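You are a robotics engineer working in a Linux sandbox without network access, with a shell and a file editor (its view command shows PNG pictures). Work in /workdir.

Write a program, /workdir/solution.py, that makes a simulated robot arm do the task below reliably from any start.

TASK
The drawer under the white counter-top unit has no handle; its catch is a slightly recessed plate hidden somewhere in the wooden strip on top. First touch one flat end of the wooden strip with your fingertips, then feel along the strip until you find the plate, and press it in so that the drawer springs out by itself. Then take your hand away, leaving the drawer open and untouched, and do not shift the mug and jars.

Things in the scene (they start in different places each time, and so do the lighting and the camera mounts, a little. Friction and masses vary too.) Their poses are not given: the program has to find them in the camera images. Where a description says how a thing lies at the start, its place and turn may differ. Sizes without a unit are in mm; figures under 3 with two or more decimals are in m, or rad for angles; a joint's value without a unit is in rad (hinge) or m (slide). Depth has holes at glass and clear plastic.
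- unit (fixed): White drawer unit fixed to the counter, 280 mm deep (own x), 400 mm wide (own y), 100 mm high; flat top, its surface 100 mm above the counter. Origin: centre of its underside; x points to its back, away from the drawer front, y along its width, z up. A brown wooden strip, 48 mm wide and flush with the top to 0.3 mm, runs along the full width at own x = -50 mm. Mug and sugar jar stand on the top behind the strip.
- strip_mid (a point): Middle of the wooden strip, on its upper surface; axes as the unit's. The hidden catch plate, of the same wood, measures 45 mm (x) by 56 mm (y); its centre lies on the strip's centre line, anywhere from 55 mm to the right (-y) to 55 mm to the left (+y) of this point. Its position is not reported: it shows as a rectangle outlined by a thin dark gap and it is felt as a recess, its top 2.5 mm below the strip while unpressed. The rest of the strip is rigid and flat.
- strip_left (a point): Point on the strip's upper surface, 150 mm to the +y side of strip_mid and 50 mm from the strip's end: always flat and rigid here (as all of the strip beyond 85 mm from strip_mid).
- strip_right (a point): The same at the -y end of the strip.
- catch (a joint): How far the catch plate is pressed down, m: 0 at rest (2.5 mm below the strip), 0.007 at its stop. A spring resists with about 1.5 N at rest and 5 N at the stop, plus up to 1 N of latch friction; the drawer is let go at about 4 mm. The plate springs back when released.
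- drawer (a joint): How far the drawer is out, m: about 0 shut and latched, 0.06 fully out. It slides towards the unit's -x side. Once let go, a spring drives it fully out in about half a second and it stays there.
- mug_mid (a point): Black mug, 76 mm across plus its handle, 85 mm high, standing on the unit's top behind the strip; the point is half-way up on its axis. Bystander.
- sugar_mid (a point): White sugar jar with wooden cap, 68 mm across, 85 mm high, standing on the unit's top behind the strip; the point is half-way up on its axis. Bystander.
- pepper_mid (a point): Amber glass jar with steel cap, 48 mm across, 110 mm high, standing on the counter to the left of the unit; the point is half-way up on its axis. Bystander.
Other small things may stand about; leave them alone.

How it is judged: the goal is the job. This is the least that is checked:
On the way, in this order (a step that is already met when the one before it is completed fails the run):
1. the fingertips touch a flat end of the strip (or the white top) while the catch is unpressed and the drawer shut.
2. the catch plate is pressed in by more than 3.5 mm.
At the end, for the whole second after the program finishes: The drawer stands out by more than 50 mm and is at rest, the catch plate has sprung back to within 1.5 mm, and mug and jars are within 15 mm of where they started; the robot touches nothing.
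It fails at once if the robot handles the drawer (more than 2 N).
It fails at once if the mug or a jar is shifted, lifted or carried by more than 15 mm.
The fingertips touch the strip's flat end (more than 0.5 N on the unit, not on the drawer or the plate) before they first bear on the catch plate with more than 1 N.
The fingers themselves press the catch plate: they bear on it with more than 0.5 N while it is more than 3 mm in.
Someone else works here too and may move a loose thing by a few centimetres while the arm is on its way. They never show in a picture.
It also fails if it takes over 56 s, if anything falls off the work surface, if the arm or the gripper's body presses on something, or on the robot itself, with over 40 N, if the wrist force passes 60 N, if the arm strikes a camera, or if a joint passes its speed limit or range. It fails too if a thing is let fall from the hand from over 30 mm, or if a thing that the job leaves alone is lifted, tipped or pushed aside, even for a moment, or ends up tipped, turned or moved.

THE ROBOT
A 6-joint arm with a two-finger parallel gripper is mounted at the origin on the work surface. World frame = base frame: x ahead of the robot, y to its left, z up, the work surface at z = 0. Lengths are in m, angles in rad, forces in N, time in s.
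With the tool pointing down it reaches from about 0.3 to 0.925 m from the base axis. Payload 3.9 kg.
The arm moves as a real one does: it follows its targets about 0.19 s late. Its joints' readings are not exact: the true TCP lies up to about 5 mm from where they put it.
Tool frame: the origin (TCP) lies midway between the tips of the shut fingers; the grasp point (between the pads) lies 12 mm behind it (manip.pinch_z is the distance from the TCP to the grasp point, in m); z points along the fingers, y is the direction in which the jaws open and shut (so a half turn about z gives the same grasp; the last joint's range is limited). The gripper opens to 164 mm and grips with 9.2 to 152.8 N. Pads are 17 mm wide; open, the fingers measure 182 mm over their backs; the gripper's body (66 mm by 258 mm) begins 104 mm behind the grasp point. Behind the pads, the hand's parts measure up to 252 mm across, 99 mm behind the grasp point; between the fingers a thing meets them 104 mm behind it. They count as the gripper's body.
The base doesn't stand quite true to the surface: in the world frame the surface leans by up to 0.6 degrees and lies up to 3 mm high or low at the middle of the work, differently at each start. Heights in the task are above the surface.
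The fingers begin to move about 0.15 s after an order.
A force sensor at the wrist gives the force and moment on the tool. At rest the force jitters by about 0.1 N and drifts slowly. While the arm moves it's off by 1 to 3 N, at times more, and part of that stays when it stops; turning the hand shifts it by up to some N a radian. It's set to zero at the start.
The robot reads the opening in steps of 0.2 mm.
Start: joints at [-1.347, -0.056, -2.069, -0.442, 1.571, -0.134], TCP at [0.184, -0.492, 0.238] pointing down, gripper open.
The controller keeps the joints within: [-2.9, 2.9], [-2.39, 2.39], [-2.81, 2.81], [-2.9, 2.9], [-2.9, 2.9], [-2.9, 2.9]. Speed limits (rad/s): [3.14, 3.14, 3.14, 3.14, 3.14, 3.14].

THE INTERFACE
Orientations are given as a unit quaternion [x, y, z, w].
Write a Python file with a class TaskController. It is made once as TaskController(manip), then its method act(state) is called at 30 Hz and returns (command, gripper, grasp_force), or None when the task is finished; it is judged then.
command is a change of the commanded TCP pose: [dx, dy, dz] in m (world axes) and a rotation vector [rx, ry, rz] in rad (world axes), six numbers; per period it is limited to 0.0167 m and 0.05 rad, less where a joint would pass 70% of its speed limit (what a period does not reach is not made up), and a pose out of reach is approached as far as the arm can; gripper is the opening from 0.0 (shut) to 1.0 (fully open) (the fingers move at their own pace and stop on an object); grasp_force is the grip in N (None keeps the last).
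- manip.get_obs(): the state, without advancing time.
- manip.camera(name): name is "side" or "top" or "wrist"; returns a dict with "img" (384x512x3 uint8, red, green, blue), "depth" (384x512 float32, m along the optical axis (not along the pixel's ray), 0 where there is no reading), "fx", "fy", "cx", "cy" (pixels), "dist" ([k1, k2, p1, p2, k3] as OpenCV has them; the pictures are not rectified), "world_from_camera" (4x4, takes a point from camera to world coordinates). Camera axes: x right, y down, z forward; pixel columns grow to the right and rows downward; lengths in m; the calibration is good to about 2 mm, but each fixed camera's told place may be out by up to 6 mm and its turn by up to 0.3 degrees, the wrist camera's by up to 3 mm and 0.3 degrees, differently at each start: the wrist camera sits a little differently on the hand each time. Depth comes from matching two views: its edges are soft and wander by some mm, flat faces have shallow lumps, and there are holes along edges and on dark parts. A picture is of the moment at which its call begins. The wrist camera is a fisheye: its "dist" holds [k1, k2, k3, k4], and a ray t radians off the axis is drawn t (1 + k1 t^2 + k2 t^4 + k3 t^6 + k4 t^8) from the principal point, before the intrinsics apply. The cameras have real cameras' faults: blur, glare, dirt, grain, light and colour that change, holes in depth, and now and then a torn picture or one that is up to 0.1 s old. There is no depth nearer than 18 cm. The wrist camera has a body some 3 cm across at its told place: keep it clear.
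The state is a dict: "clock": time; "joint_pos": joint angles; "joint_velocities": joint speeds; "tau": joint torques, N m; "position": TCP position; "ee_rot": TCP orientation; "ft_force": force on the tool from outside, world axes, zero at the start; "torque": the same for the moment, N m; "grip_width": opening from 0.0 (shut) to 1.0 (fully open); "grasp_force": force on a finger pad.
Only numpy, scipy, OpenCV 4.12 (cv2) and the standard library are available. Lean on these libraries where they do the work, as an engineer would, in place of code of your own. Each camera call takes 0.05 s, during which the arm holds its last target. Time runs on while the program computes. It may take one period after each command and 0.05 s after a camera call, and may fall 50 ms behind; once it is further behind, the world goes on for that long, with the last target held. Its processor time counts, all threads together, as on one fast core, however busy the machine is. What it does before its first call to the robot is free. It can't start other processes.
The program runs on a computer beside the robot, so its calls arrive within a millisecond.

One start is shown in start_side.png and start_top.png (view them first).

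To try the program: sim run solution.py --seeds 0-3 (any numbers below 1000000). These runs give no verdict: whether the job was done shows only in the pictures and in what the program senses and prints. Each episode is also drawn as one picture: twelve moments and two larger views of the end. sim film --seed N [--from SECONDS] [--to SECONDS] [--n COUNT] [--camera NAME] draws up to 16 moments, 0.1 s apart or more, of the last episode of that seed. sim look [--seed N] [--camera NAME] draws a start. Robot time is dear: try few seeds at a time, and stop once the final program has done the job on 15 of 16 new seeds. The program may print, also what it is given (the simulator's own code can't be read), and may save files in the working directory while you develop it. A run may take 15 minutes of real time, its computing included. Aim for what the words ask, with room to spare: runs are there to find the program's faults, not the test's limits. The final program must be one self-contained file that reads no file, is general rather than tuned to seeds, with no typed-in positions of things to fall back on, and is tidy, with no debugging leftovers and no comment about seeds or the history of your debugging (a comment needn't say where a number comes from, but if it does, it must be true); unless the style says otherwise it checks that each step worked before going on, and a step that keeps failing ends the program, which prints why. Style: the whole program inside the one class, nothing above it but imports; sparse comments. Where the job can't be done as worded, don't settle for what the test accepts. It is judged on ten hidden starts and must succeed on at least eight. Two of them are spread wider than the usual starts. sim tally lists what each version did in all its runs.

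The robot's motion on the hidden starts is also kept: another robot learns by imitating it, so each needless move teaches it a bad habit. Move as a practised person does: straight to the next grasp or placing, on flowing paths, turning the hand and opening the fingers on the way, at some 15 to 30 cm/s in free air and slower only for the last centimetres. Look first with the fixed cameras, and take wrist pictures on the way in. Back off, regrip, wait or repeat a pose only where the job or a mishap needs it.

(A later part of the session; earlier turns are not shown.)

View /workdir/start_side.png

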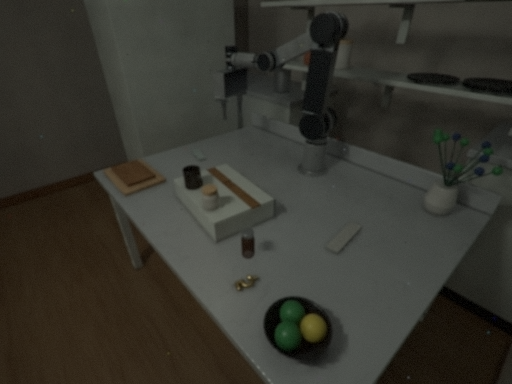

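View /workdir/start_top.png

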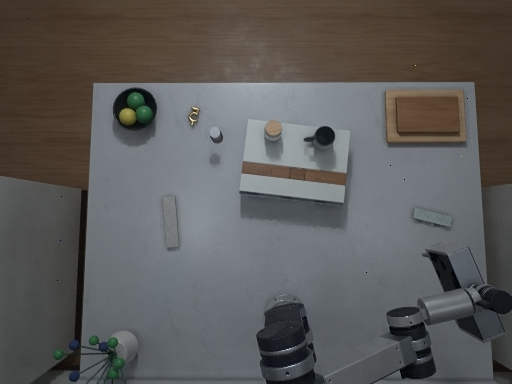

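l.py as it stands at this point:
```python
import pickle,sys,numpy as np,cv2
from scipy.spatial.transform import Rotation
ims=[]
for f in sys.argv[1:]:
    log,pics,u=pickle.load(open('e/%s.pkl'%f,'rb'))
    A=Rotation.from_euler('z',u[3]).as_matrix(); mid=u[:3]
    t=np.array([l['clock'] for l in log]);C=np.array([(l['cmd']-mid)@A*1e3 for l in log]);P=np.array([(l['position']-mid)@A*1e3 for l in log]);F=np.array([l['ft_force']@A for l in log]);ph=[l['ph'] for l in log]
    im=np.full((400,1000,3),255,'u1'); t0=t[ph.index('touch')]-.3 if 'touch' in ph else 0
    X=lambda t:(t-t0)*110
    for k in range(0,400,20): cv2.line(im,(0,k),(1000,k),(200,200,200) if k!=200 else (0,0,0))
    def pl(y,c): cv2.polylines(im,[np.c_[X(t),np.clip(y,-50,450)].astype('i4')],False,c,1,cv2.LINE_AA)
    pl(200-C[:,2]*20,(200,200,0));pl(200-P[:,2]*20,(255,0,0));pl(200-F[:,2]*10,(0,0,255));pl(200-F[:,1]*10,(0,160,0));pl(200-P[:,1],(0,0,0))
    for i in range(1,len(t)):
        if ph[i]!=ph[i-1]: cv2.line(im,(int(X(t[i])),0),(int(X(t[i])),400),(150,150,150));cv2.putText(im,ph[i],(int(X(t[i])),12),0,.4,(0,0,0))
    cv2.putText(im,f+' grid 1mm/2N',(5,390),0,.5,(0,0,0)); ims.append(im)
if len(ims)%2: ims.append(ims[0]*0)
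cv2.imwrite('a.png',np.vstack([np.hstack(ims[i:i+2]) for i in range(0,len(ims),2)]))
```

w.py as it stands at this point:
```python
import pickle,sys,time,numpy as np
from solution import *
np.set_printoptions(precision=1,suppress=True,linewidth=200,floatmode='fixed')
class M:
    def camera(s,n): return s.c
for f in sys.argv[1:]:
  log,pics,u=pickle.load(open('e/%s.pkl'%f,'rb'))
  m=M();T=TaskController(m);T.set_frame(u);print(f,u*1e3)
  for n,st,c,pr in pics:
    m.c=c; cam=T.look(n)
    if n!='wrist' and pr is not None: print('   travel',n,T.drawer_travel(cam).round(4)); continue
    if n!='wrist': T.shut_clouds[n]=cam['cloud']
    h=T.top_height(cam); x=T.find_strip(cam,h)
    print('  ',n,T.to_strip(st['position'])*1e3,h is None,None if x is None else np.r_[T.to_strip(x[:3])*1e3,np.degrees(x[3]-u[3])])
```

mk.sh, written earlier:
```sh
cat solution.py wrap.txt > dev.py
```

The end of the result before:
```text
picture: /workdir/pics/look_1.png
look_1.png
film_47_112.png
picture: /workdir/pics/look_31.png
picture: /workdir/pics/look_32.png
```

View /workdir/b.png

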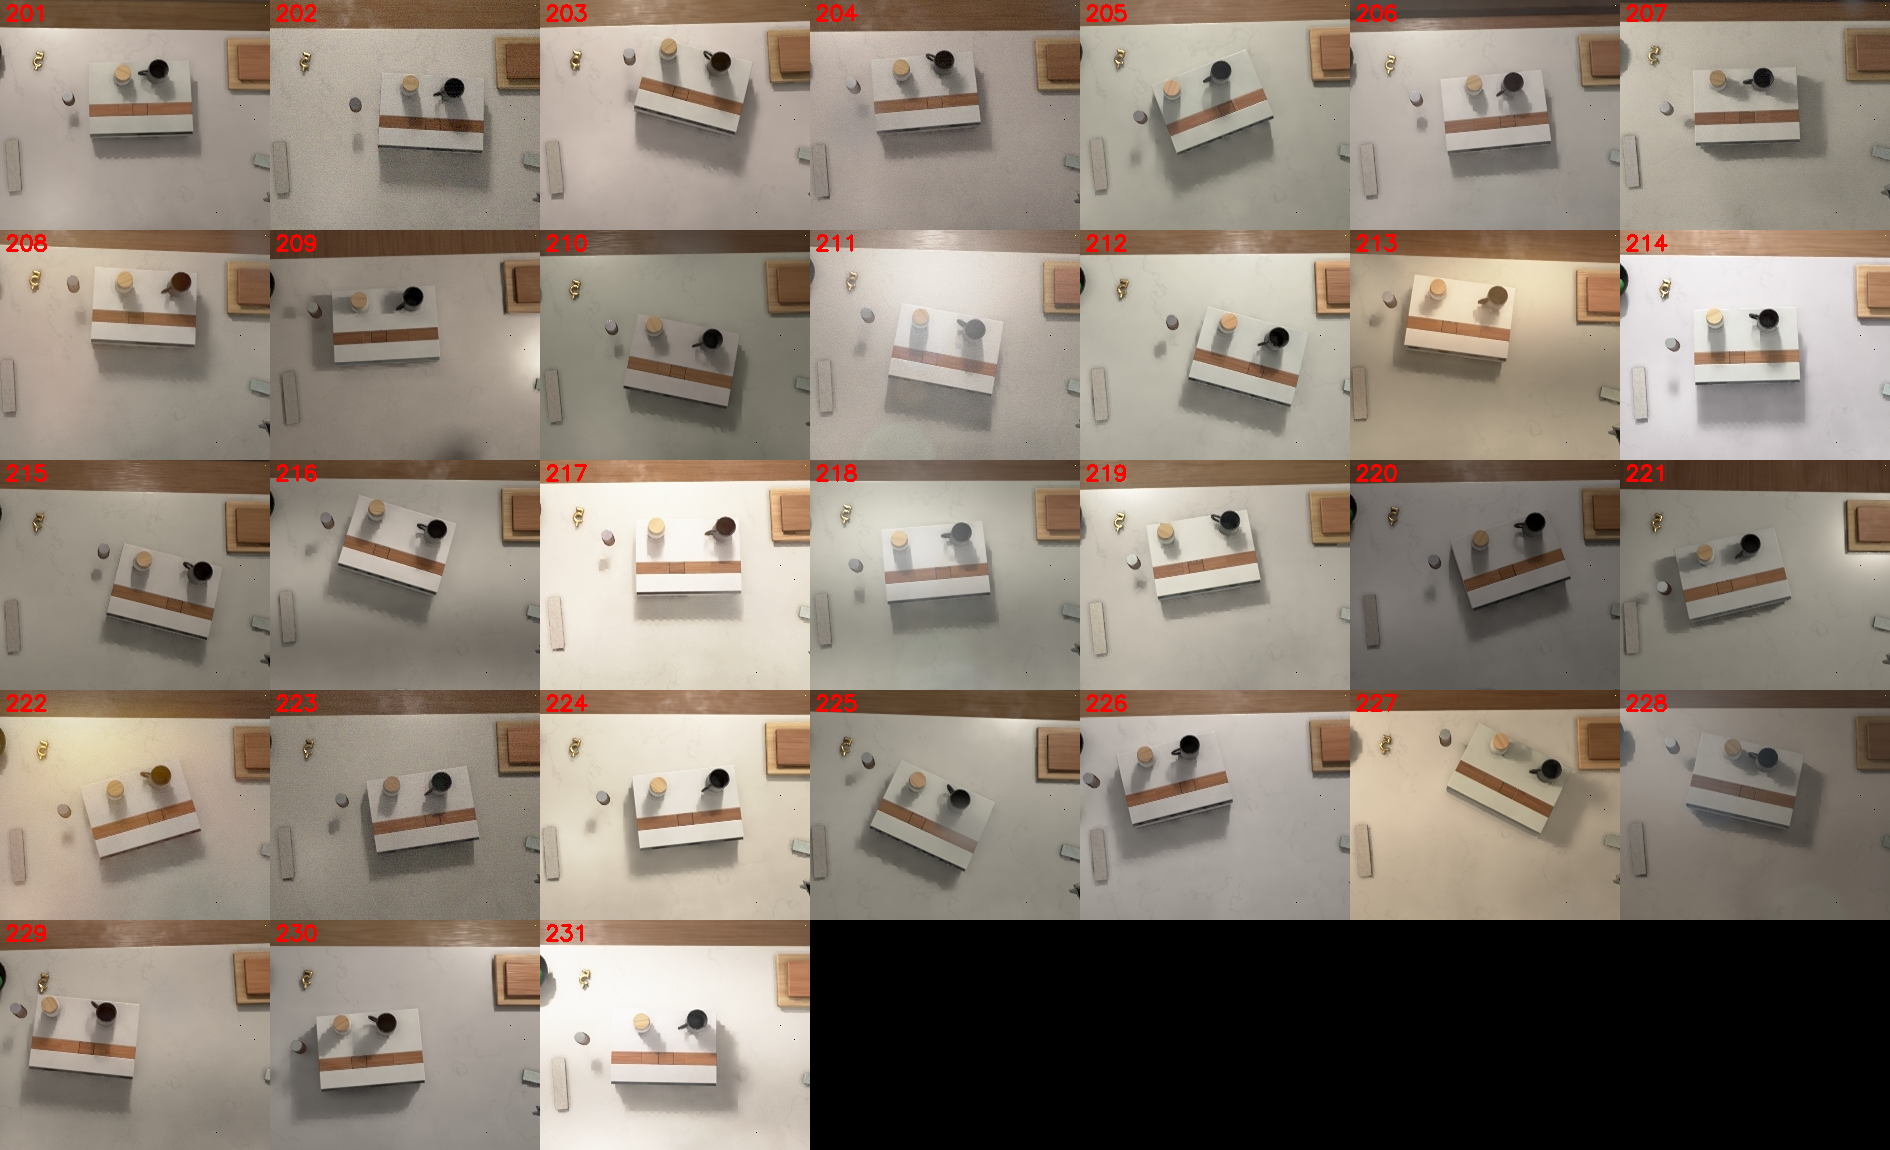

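```bash
cd /workdir; sed -i "s/print('log',s.id)/print('log',s.id,s.direction,np.sin(np.arctan2(s.pose[1],s.pose[0])-s.pose[3]).round(2))/" wrap.txt; sh mk.sh; (for s in 112 216 225 227 229; do sim run dev.py --seeds $s-$s; done) | tee o.txt; python3 l.py $(awk '$1=="log"{print $2}' o.txt);  python3 w.py $(awk '$1=="log"{print $2}' o.txt) >/dev/null; cp $(ls -t pics/film_*_112.png|head -1) c.png
```

View /workdir/a.png

View /workdir/c.png

```text
seed 112: ran (13.2 s)
  peaks (forces smoothed over 0.04 s; joint_speed as a share of its limit): {'wrist_N': 13.02, 'joint_speed': 0.23}
  printed:
    drawer top 0.0576
    Done: the drawer is open.
    log 58616 -1 0.72
seed 112 drawn, picture: /workdir/pics/film_48_112.png
1 run
seed 216: ran (11.2 s)
  peaks (forces smoothed over 0.04 s; joint_speed as a share of its limit): {'wrist_N': 14.3, 'joint_speed': 0.24}
  printed:
    drawer top 0.0558
    Done: the drawer is open.
    log 61566 -1 0.33
seed 216 drawn, picture: /workdir/pics/film_49_216.png
1 run
seed 225: ran (12.2 s)
  peaks (forces smoothed over 0.04 s; joint_speed as a share of its limit): {'wrist_N': 13.29, 'joint_speed': 0.27}
  printed:
    drawer top 0.0577
    Done: the drawer is open.
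    log 48442 -1 0.46
seed 225 drawn, picture: /workdir/pics/film_50_225.png
1 run
seed 227: ran (12.38 s)
  peaks (forces smoothed over 0.04 s; joint_speed as a share of its limit): {'wrist_N': 10.01, 'joint_speed': 0.22}
  printed:
    drawer top 0.0597
    Done: the drawer is open.
    log 60576 -1 0.3
seed 227 drawn, picture: /workdir/pics/film_51_227.png
1 run
seed 229: ran (13.46 s, 0.06 s of it while the program computed)
  peaks (forces smoothed over 0.04 s; joint_speed as a share of its limit): {'wrist_N': 12.66, 'joint_speed': 0.3}
  printed:
    drawer top 0.0575
    Done: the drawer is open.
    log 52202 -1 0.49
seed 229 drawn, picture: /workdir/pics/film_52_229.png
1 run
```

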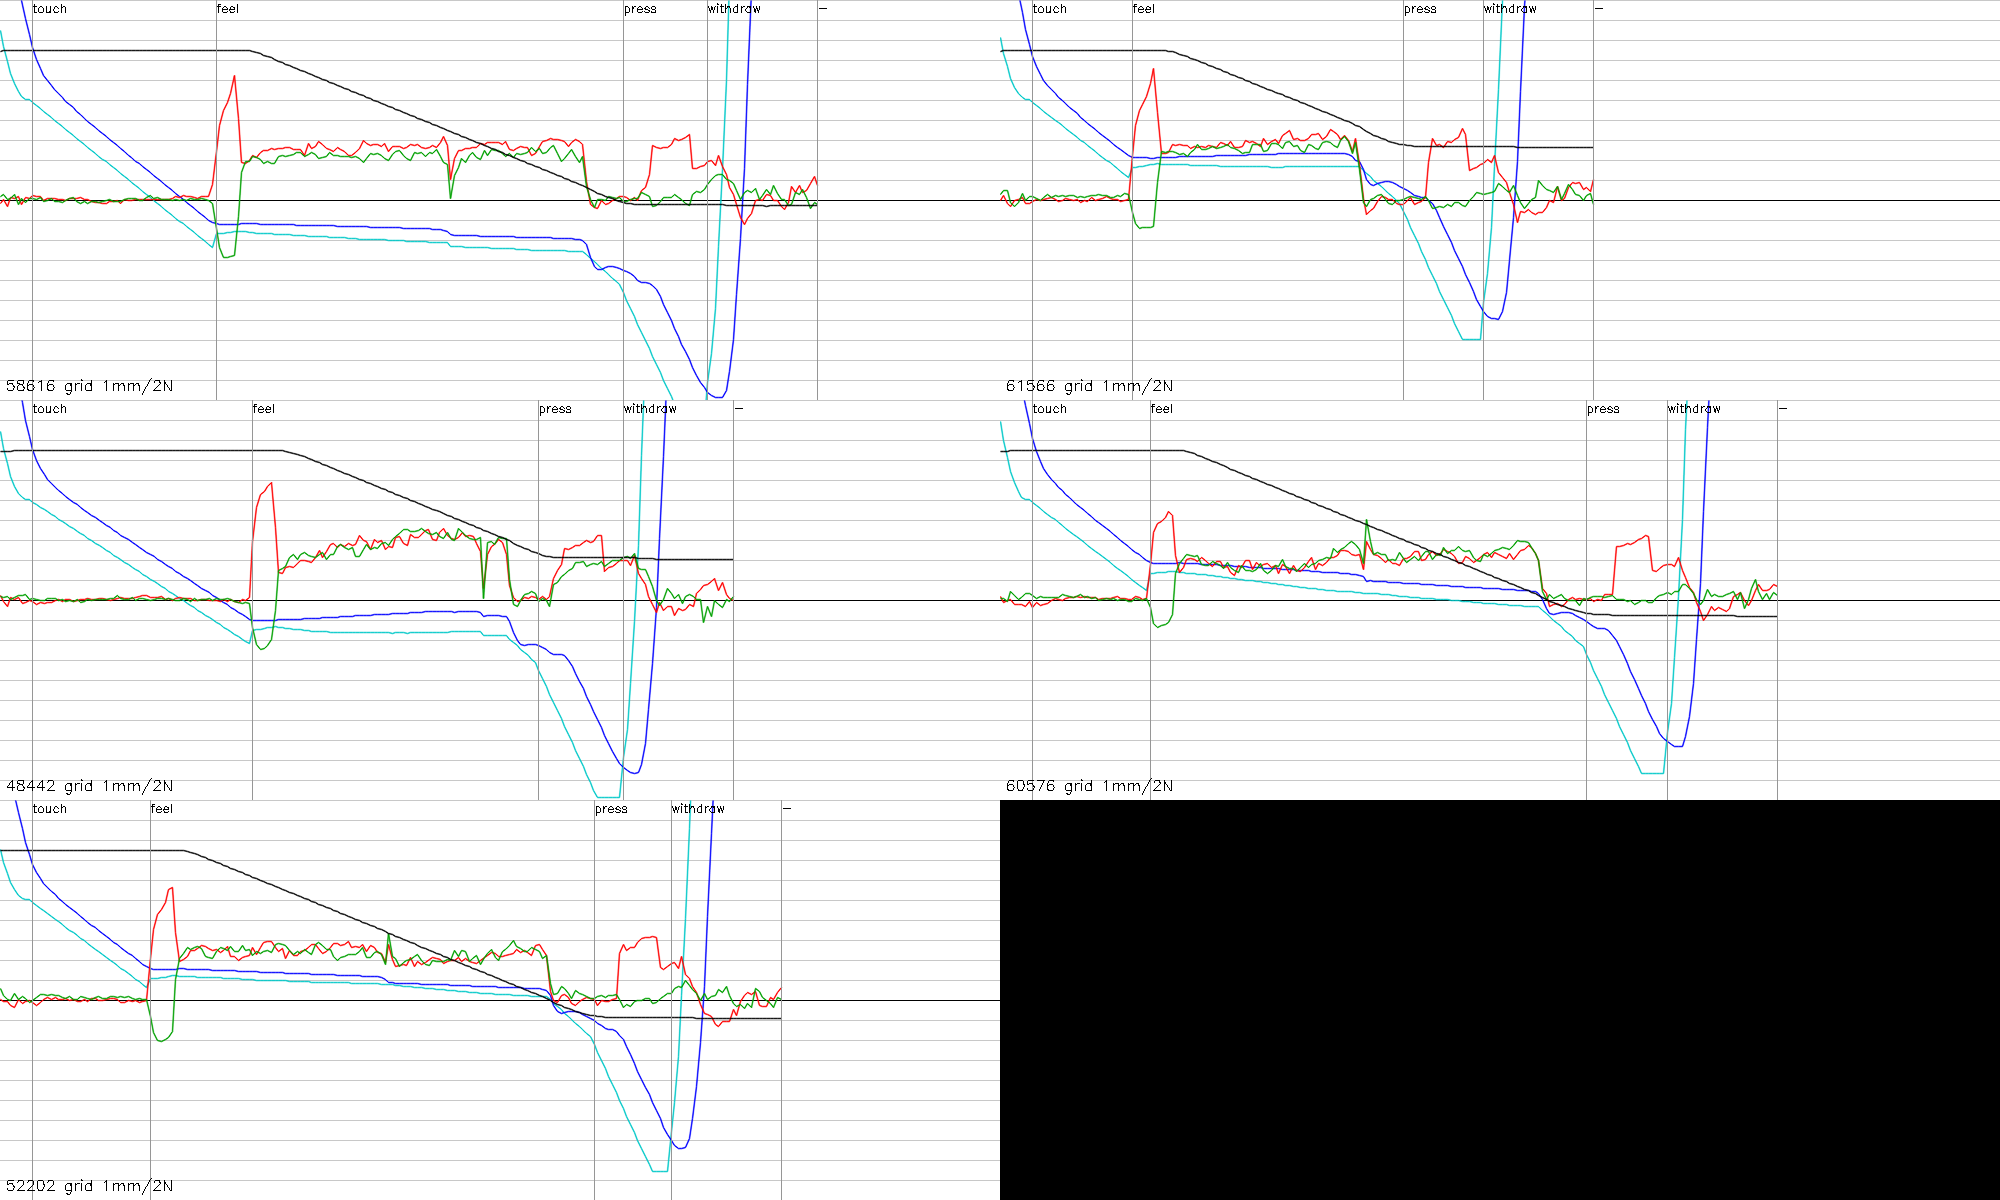

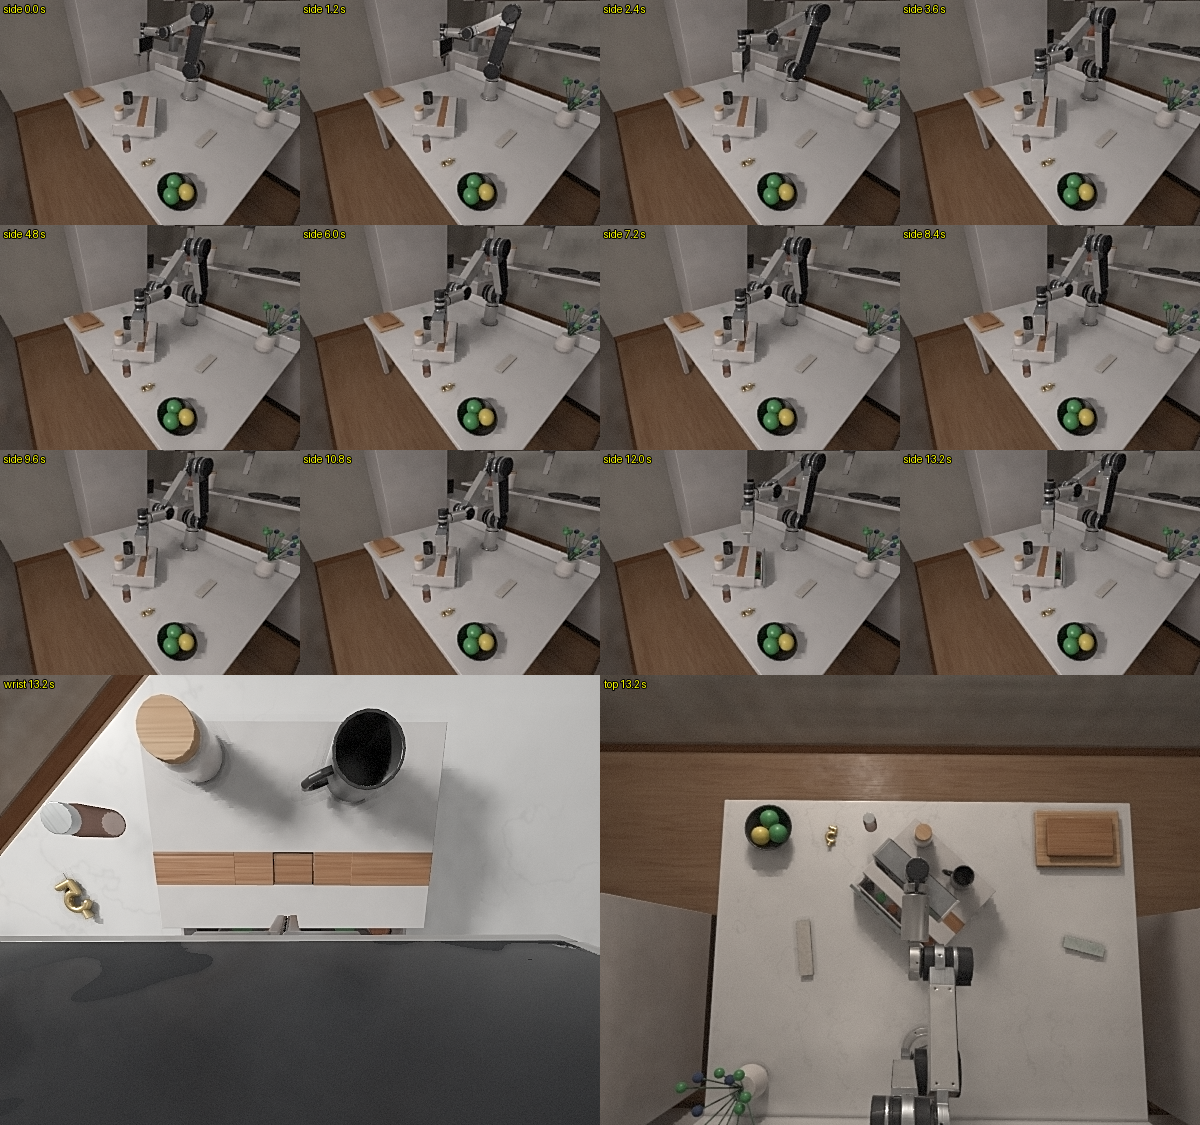

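```bash
cd /workdir; sed -n 1,205p solution.py; sim run solution.py --seeds 300-307 | grep -v drawn | grep -v printed
```

```text
import cv2
import numpy as np
from scipy.spatial.transform import Rotation


class TaskController:
    """Finds the strip by sight and the catch plate by touch, presses it and withdraws.

    Places on the unit are in the strip frame: origin at the strip's middle, x towards the
    unit's back, y along the strip in the direction of the slide, z up.
    """

    UNIT_DEPTH, UNIT_WIDTH, UNIT_HEIGHT = 0.280, 0.400, 0.100
    STRIP_WIDTH, STRIP_TO_CENTRE = 0.048, 0.050
    RECESS = 0.0025
    TOUCH_Y = -0.150
    PLATE_REACH = 0.080  # furthest the plate's middle can seem from the strip's, sighting error included
    EDGE_TO_MIDDLE = 0.020  # fingertip travel from dropping off the strip to the plate's middle
    RELEASE_DEPTH, PRESS_DEPTH, STOP_DEPTH = 0.0065, 0.0075, 0.0095  # below the strip
    HOVER, BLIND_HOVER = 0.005, 0.020
    CONTACT_FORCE, FEEL_FORCE, GRIP_FORCE = 2.5, 6.0, 15.0
    TRAVEL_SPEED, SLIDE_SPEED, PRESS_SPEED = 0.21, 0.045, 0.012
    CREEP_PER_REACH = 0.0063  # touch-down speed per metre of reach: the arm is stiffer near its base
    DT = 1 / 30
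    ATTEMPTS = 3
    FIXED_CAMERAS = ("top", "side")

    class Failure(Exception):
        """A step did not work."""

    def __init__(self, manip):
        cv2.setNumThreads(1)
        self.manip = manip
        self.steps = self.job()
        self.rays, self.shut_clouds = {}, {}
        self.state = self.target = self.target_turn = self.rest_force = None
        self.pose = self.axes = None
        self.direction = 1

    def act(self, state):
        self.state = state
        try:
            return next(self.steps, None)
        except self.Failure as failure:
            print(f"Gave up: {failure}")
            return None

    # The job

    def job(self):
        self.target = np.array(self.state["position"], float)
        self.target_turn = Rotation.from_quat(self.state["ee_rot"])
        yield from self.locate()
        self.choose_end()
        for _ in range(self.ATTEMPTS):
            try:
                yield from self.approach()
                level = yield from self.touch()
                level = yield from self.feel(level)
                yield from self.press(level)
                problem = "the drawer was not seen open after the press"
            except self.Failure as failure:
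                problem = str(failure)
            yield from self.withdraw()
            if (yield from self.drawer_is_out()):
                print("Done: the drawer is open.")
                return
            print(f"Attempt failed: {problem}")
        raise self.Failure(problem)

    def locate(self):
        """Find the unit in the fixed cameras' depth, then the strip on it by colour."""
        for _ in range(5):
            cams = [self.look(name) for name in self.FIXED_CAMERAS]
            self.shut_clouds = {cam["name"]: cam["cloud"] for cam in cams}
            self.set_frame(self.find_unit([cam["cloud"] for cam in cams]))
            poses = [self.find_strip(cam, self.top_height(cam)) for cam in cams]
            poses = [pose for pose in poses if pose is not None]
            if poses:
                self.set_frame(np.mean(poses, axis=0))
                return
            yield self.command(self.target)
        raise self.Failure("the fixed cameras do not show the strip")

    def choose_end(self):
        """Start at the right end, unless that pushes the fingertips away from the base: they would jam."""
        outward = np.sin(np.arctan2(self.pose[1], self.pose[0]) - self.pose[3])
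        self.direction = 1 if outward < 0.3 else -1
        self.set_frame(self.pose)

    def approach(self):
        """One arc to just above the strip's end, corrected by wrist pictures on the way."""
        start, start_turn = self.target.copy(), self.target_turn
        goal = np.array([0, self.TOUCH_Y, self.BLIND_HOVER])
        length = np.linalg.norm(self.to_world(goal) - start)
        duration = 0.7 + length / self.TRAVEL_SPEED
        heights, poses = [], []
        began, last_look, phase = self.clock(), -np.inf, 0.0
        while phase < 1:
            if np.linalg.norm(self.state["ft_force"]) > 15:
                raise self.Failure("the hand met something on its way to the strip")
            if 0.025 < np.linalg.norm(self.tip() - goal) < 0.24 and self.clock() - last_look > 0.19:
                last_look = self.clock()
                cam = self.look("wrist")
                height = self.top_height(cam)
                pose = self.find_strip(cam, height)
                if height is not None:
                    heights.append(height)
                if pose is not None:
                    poses.append(pose)

            # Medians, since a picture may be stale or torn.
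            estimate = np.median(poses[-5:], axis=0) if len(poses) > 1 else self.pose.copy()
            if len(heights) > 2:
                estimate[2] = np.median(heights[-5:])
                goal[2] += 0.25 * (self.HOVER - goal[2])
            else:
                estimate[2] = self.pose[2]
            self.set_frame(self.pose + 0.25 * (estimate - self.pose))

            phase = min(1.0, (self.clock() + self.DT - began) / duration)
            end = self.to_world(goal)
            above = end + [0, 0, min(0.13, 0.6 * length)]
            position = self.bezier(start, 0.6 * start + 0.4 * above, above, end, self.ease(phase))
            turn = (self.hand_turn() * start_turn.inv()) ** self.ease(phase / 0.75) * start_turn
            yield self.command(position, turn)

    def touch(self):
        """Creep down onto the flat end; returns the height at which it is met."""
        goal, forces = self.to_strip(self.target), []
        speed = self.CREEP_PER_REACH * np.linalg.norm(self.target[:2])
        while goal[2] > -0.020:
            forces.append(self.state["ft_force"])
            self.rest_force = np.median(forces[-10:], axis=0)
            braking = self.tip()[2] - goal[2] > 0.003
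            if self.force()[2] > (self.FEEL_FORCE if braking else self.CONTACT_FORCE):
                return self.tip()[2]
            goal[2] -= speed * self.DT
            yield self.command(self.to_world(goal))
        raise self.Failure("the fingertips did not meet the strip")

    def feel(self, level):
        """Slide with a light force until the fingertips sink; returns the strip's height there."""
        y, z, speed = self.to_strip(self.target)[1], level - 0.0005, 0.0
        last_contact = self.tip()[1]
        deadline = self.state["clock"] + 8
        while y < self.PLATE_REACH and self.state["clock"] < deadline:
            tip, force = self.tip(), self.force()
            if np.linalg.norm(force) > 26:
                raise self.Failure("the fingertips ran into something on the strip")
            on_flat_end = y < -self.PLATE_REACH
            touching, sunk = force[2] > self.CONTACT_FORCE, level - tip[2]
            if touching and (on_flat_end or sunk < 0.4 * self.RECESS):
                level -= 0.3 * sunk
                last_contact = tip[1]

            # Without contact, the slide runs out where the plate's middle would be.
            remaining = max(last_contact + self.EDGE_TO_MIDDLE, -self.PLATE_REACH) - y
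            if not on_flat_end and sunk > 0.6 * self.RECESS and remaining < 0.002:
                return level
            speed = np.clip(8 * remaining, 0, min(self.SLIDE_SPEED, speed + 0.15 * self.DT))
            y += speed * self.DT
            if not touching and sunk > 0.0002:
                z -= 0.005 * self.DT
            else:
                z += np.clip(0.00025 * (force[2] - self.FEEL_FORCE), -0.002, 0.001) * self.DT
            yield self.command(self.to_world([0, y, z]))
        raise self.Failure("no recess was felt along the strip")

    def press(self, level):
        """Push the plate past its release point, short of its stop."""
        goal = self.to_strip(self.target)
        for _ in range(45):
            depth = level - self.tip()[2]
            if depth > self.PRESS_DEPTH or self.force()[2] > 2 * self.FEEL_FORCE:
                break
            goal[2] = max(level - self.STOP_DEPTH + 0.0004, goal[2] - self.PRESS_SPEED * self.DT)
            yield self.command(self.to_world(goal))
        if depth < self.RELEASE_DEPTH:
            raise self.Failure(f"the press ended only {depth * 1000:.1f} mm below the strip")

    def withdraw(self):
        """Lift straight out of the recess, then a little away from the mug and jars."""
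        start = np.array(self.state["position"], float)
        end = self.to_world([-0.04, self.tip()[1], 0.14])
        for phase in np.arange(1, 31) / 30:
            yield self.command(self.bezier(start, start + [0, 0, 0.05], start + [0, 0, 0.10], end, self.ease(phase)))

    def drawer_is_out(self):
        for _ in range(2):
            for name in self.FIXED_CAMERAS:
                if self.drawer_travel(self.look(name)) > 0.050:
                    return True
            yield self.command(self.target)
        return False

    # Motion and frames

    def command(self, position, turn=None):
        step = self.limit(position - self.target, 0.016)
        spin = np.zeros(3) if turn is None else self.limit((turn * self.target_turn.inv()).as_rotvec(), 0.045)
        self.target = self.target + step
        self.target_turn = Rotation.from_rotvec(spin) * self.target_turn
        return np.r_[step, spin], 0.0, self.GRIP_FORCE

seed 300: ran (12.68 s)
  peaks (forces smoothed over 0.04 s; joint_speed as a share of its limit): {'wrist_N': 14.45, 'joint_speed': 0.26}
    Done: the drawer is open.
seed 301: ran (11.92 s)
  peaks (forces smoothed over 0.04 s; joint_speed as a share of its limit): {'wrist_N': 10.57, 'joint_speed': 0.2}
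    Done: the drawer is open.
seed 302: ran (10.95 s)
  peaks (forces smoothed over 0.04 s; joint_speed as a share of its limit): {'wrist_N': 12.02, 'joint_speed': 0.23}
    Done: the drawer is open.
seed 303: ran (9.98 s)
  peaks (forces smoothed over 0.04 s; joint_speed as a share of its limit): {'wrist_N': 12.52, 'joint_speed': 0.23}
    Done: the drawer is open.
seed 304: ran (12.22 s)
  peaks (forces smoothed over 0.04 s; joint_speed as a share of its limit): {'wrist_N': 16.46, 'joint_speed': 0.21}
    Done: the drawer is open.
seed 305: ran (10.88 s)
  peaks (forces smoothed over 0.04 s; joint_speed as a share of its limit): {'wrist_N': 12.05, 'joint_speed': 0.19}
    Done: the drawer is open.
seed 306: ran (11.25 s)
  peaks (forces smoothed over 0.04 s; joint_speed as a share of its limit): {'wrist_N': 17.21, 'joint_speed': 0.21}
    Done: the drawer is open.
seed 307: ran (9.77 s, 0.06 s of it while the program computed)
  peaks (forces smoothed over 0.04 s; joint_speed as a share of its limit): {'wrist_N': 11.16, 'joint_speed': 0.2}
    Done: the drawer is open.
8 run
```

```bash
cd /workdir; sim run solution.py --seeds 308-315 | grep -v drawn | grep -v printed; sim tally | tail -3; python3 - <<'E'
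import cv2,glob,numpy as np
L=[]
for s in range(300,316):
    im=cv2.imread(glob.glob('pics/film_*_%d.png'%s)[0]); L.append(np.vstack([cv2.resize(im[675:945,:600],(450,202)),cv2.resize(im[800:990,770:1070],(450,285))]))
cv2.imwrite('a.png',np.vstack([np.hstack(L[i:i+4]) for i in range(0,16,4)]))
E
cp $(sim film --seed 303 --from 7.0 --to 9.9 --n 16 --camera top | grep -o '/.*png') b.png
```

View /workdir/a.png

View /workdir/b.png

```text
seed 308: ran (10.98 s)
  peaks (forces smoothed over 0.04 s; joint_speed as a share of its limit): {'wrist_N': 11.34, 'joint_speed': 0.2}
    Done: the drawer is open.
seed 309: ran (11.92 s)
  peaks (forces smoothed over 0.04 s; joint_speed as a share of its limit): {'wrist_N': 14.21, 'joint_speed': 0.22}
    Done: the drawer is open.
seed 310: ran (13.8 s)
  peaks (forces smoothed over 0.04 s; joint_speed as a share of its limit): {'wrist_N': 13.09, 'joint_speed': 0.3}
    Done: the drawer is open.
seed 311: ran (11.68 s)
  peaks (forces smoothed over 0.04 s; joint_speed as a share of its limit): {'wrist_N': 11.45, 'joint_speed': 0.21}
    Done: the drawer is open.
seed 312: ran (10.58 s)
  peaks (forces smoothed over 0.04 s; joint_speed as a share of its limit): {'wrist_N': 12.84, 'joint_speed': 0.27}
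    Done: the drawer is open.
seed 313: ran (11.45 s)
  peaks (forces smoothed over 0.04 s; joint_speed as a share of its limit): {'wrist_N': 11.71, 'joint_speed': 0.21}
    Done: the drawer is open.
seed 314: ran (13.83 s)
  peaks (forces smoothed over 0.04 s; joint_speed as a share of its limit): {'wrist_N': 11.55, 'joint_speed': 0.26}
    Done: the drawer is open.
seed 315: ran (12.2 s)
  peaks (forces smoothed over 0.04 s; joint_speed as a share of its limit): {'wrist_N': 12.53, 'joint_speed': 0.22}
    Done: the drawer is open.
8 run
version 8, dev.py: 1 runs, on seeds 112; peak wrist force 60 N, highest fall 0 mm, largest shift of a thing to be left alone 0 mm
version 9, dev.py: 5 runs, on seeds 112,216,225,227,229; peak wrist force 14 N, highest fall 0 mm, largest shift of a thing to be left alone 0 mm
version 10, solution.py as it stands: 16 runs, on seeds 300-315; peak wrist force 17 N, highest fall 0 mm, largest shift of a thing to be left alone 0 mm
```

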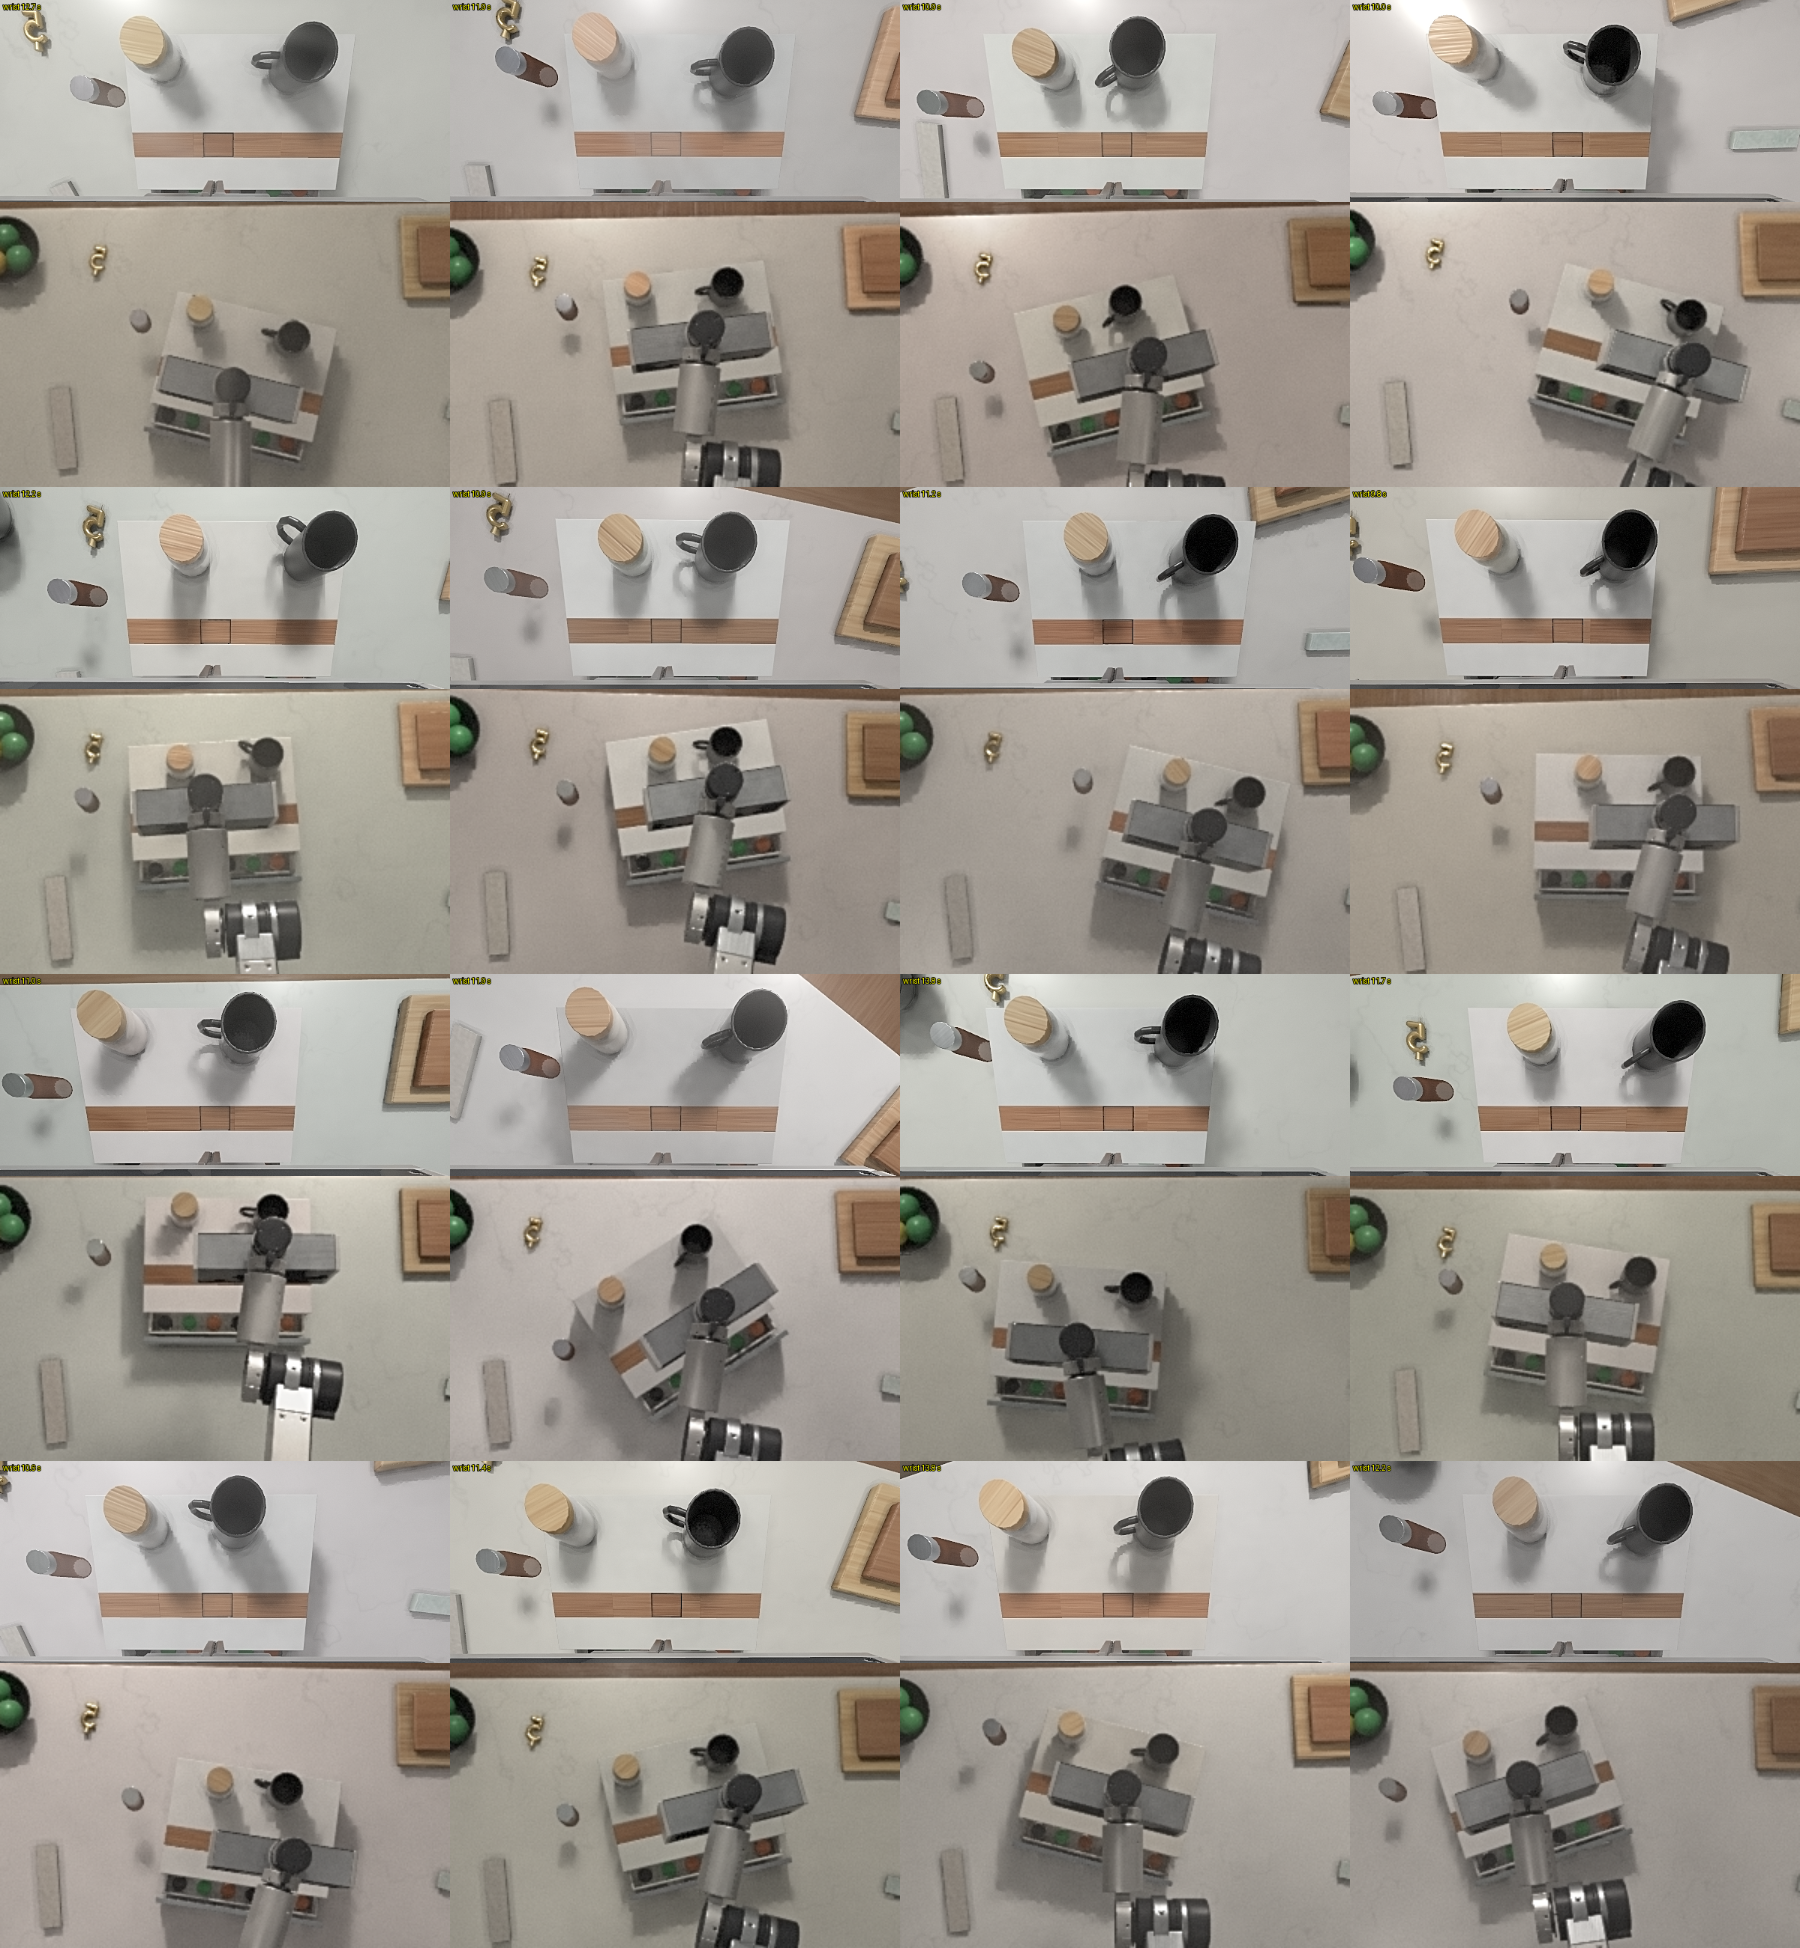

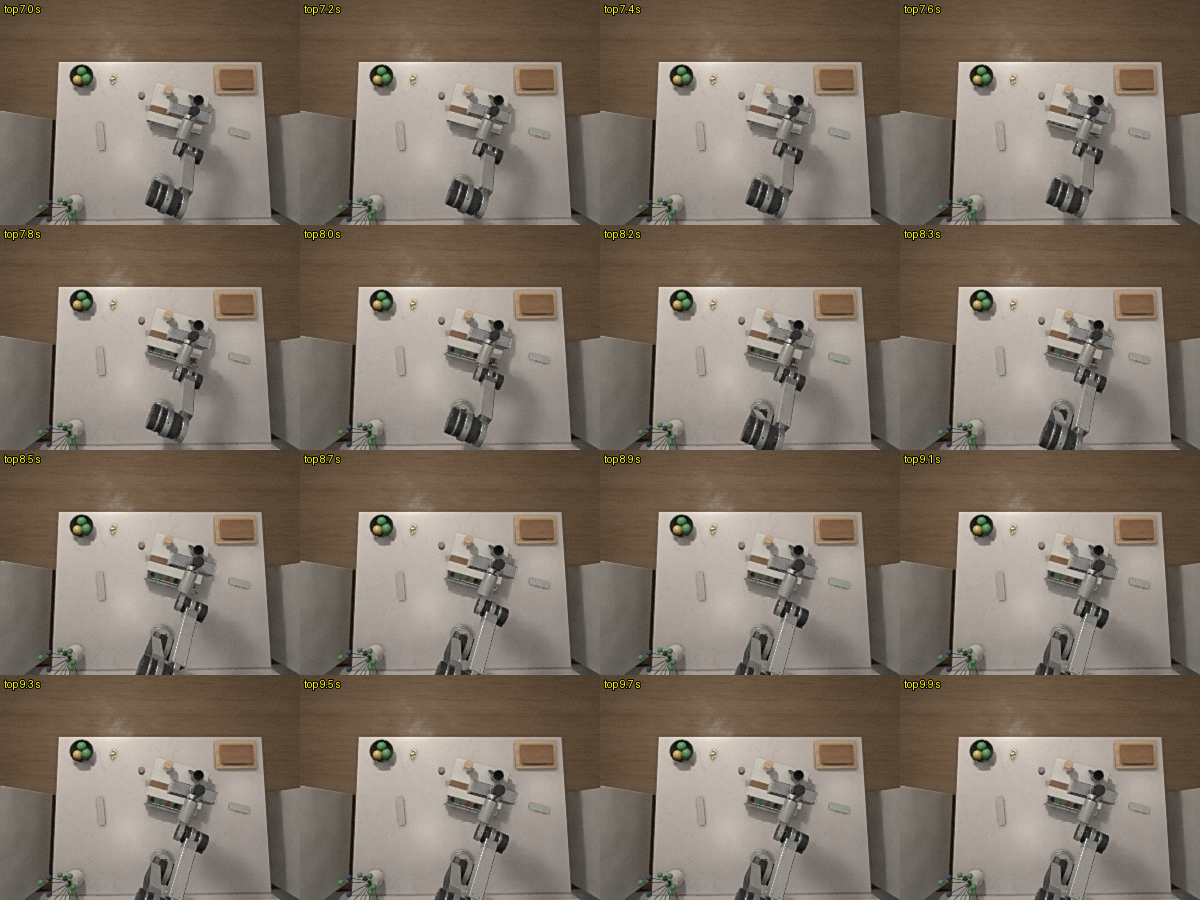

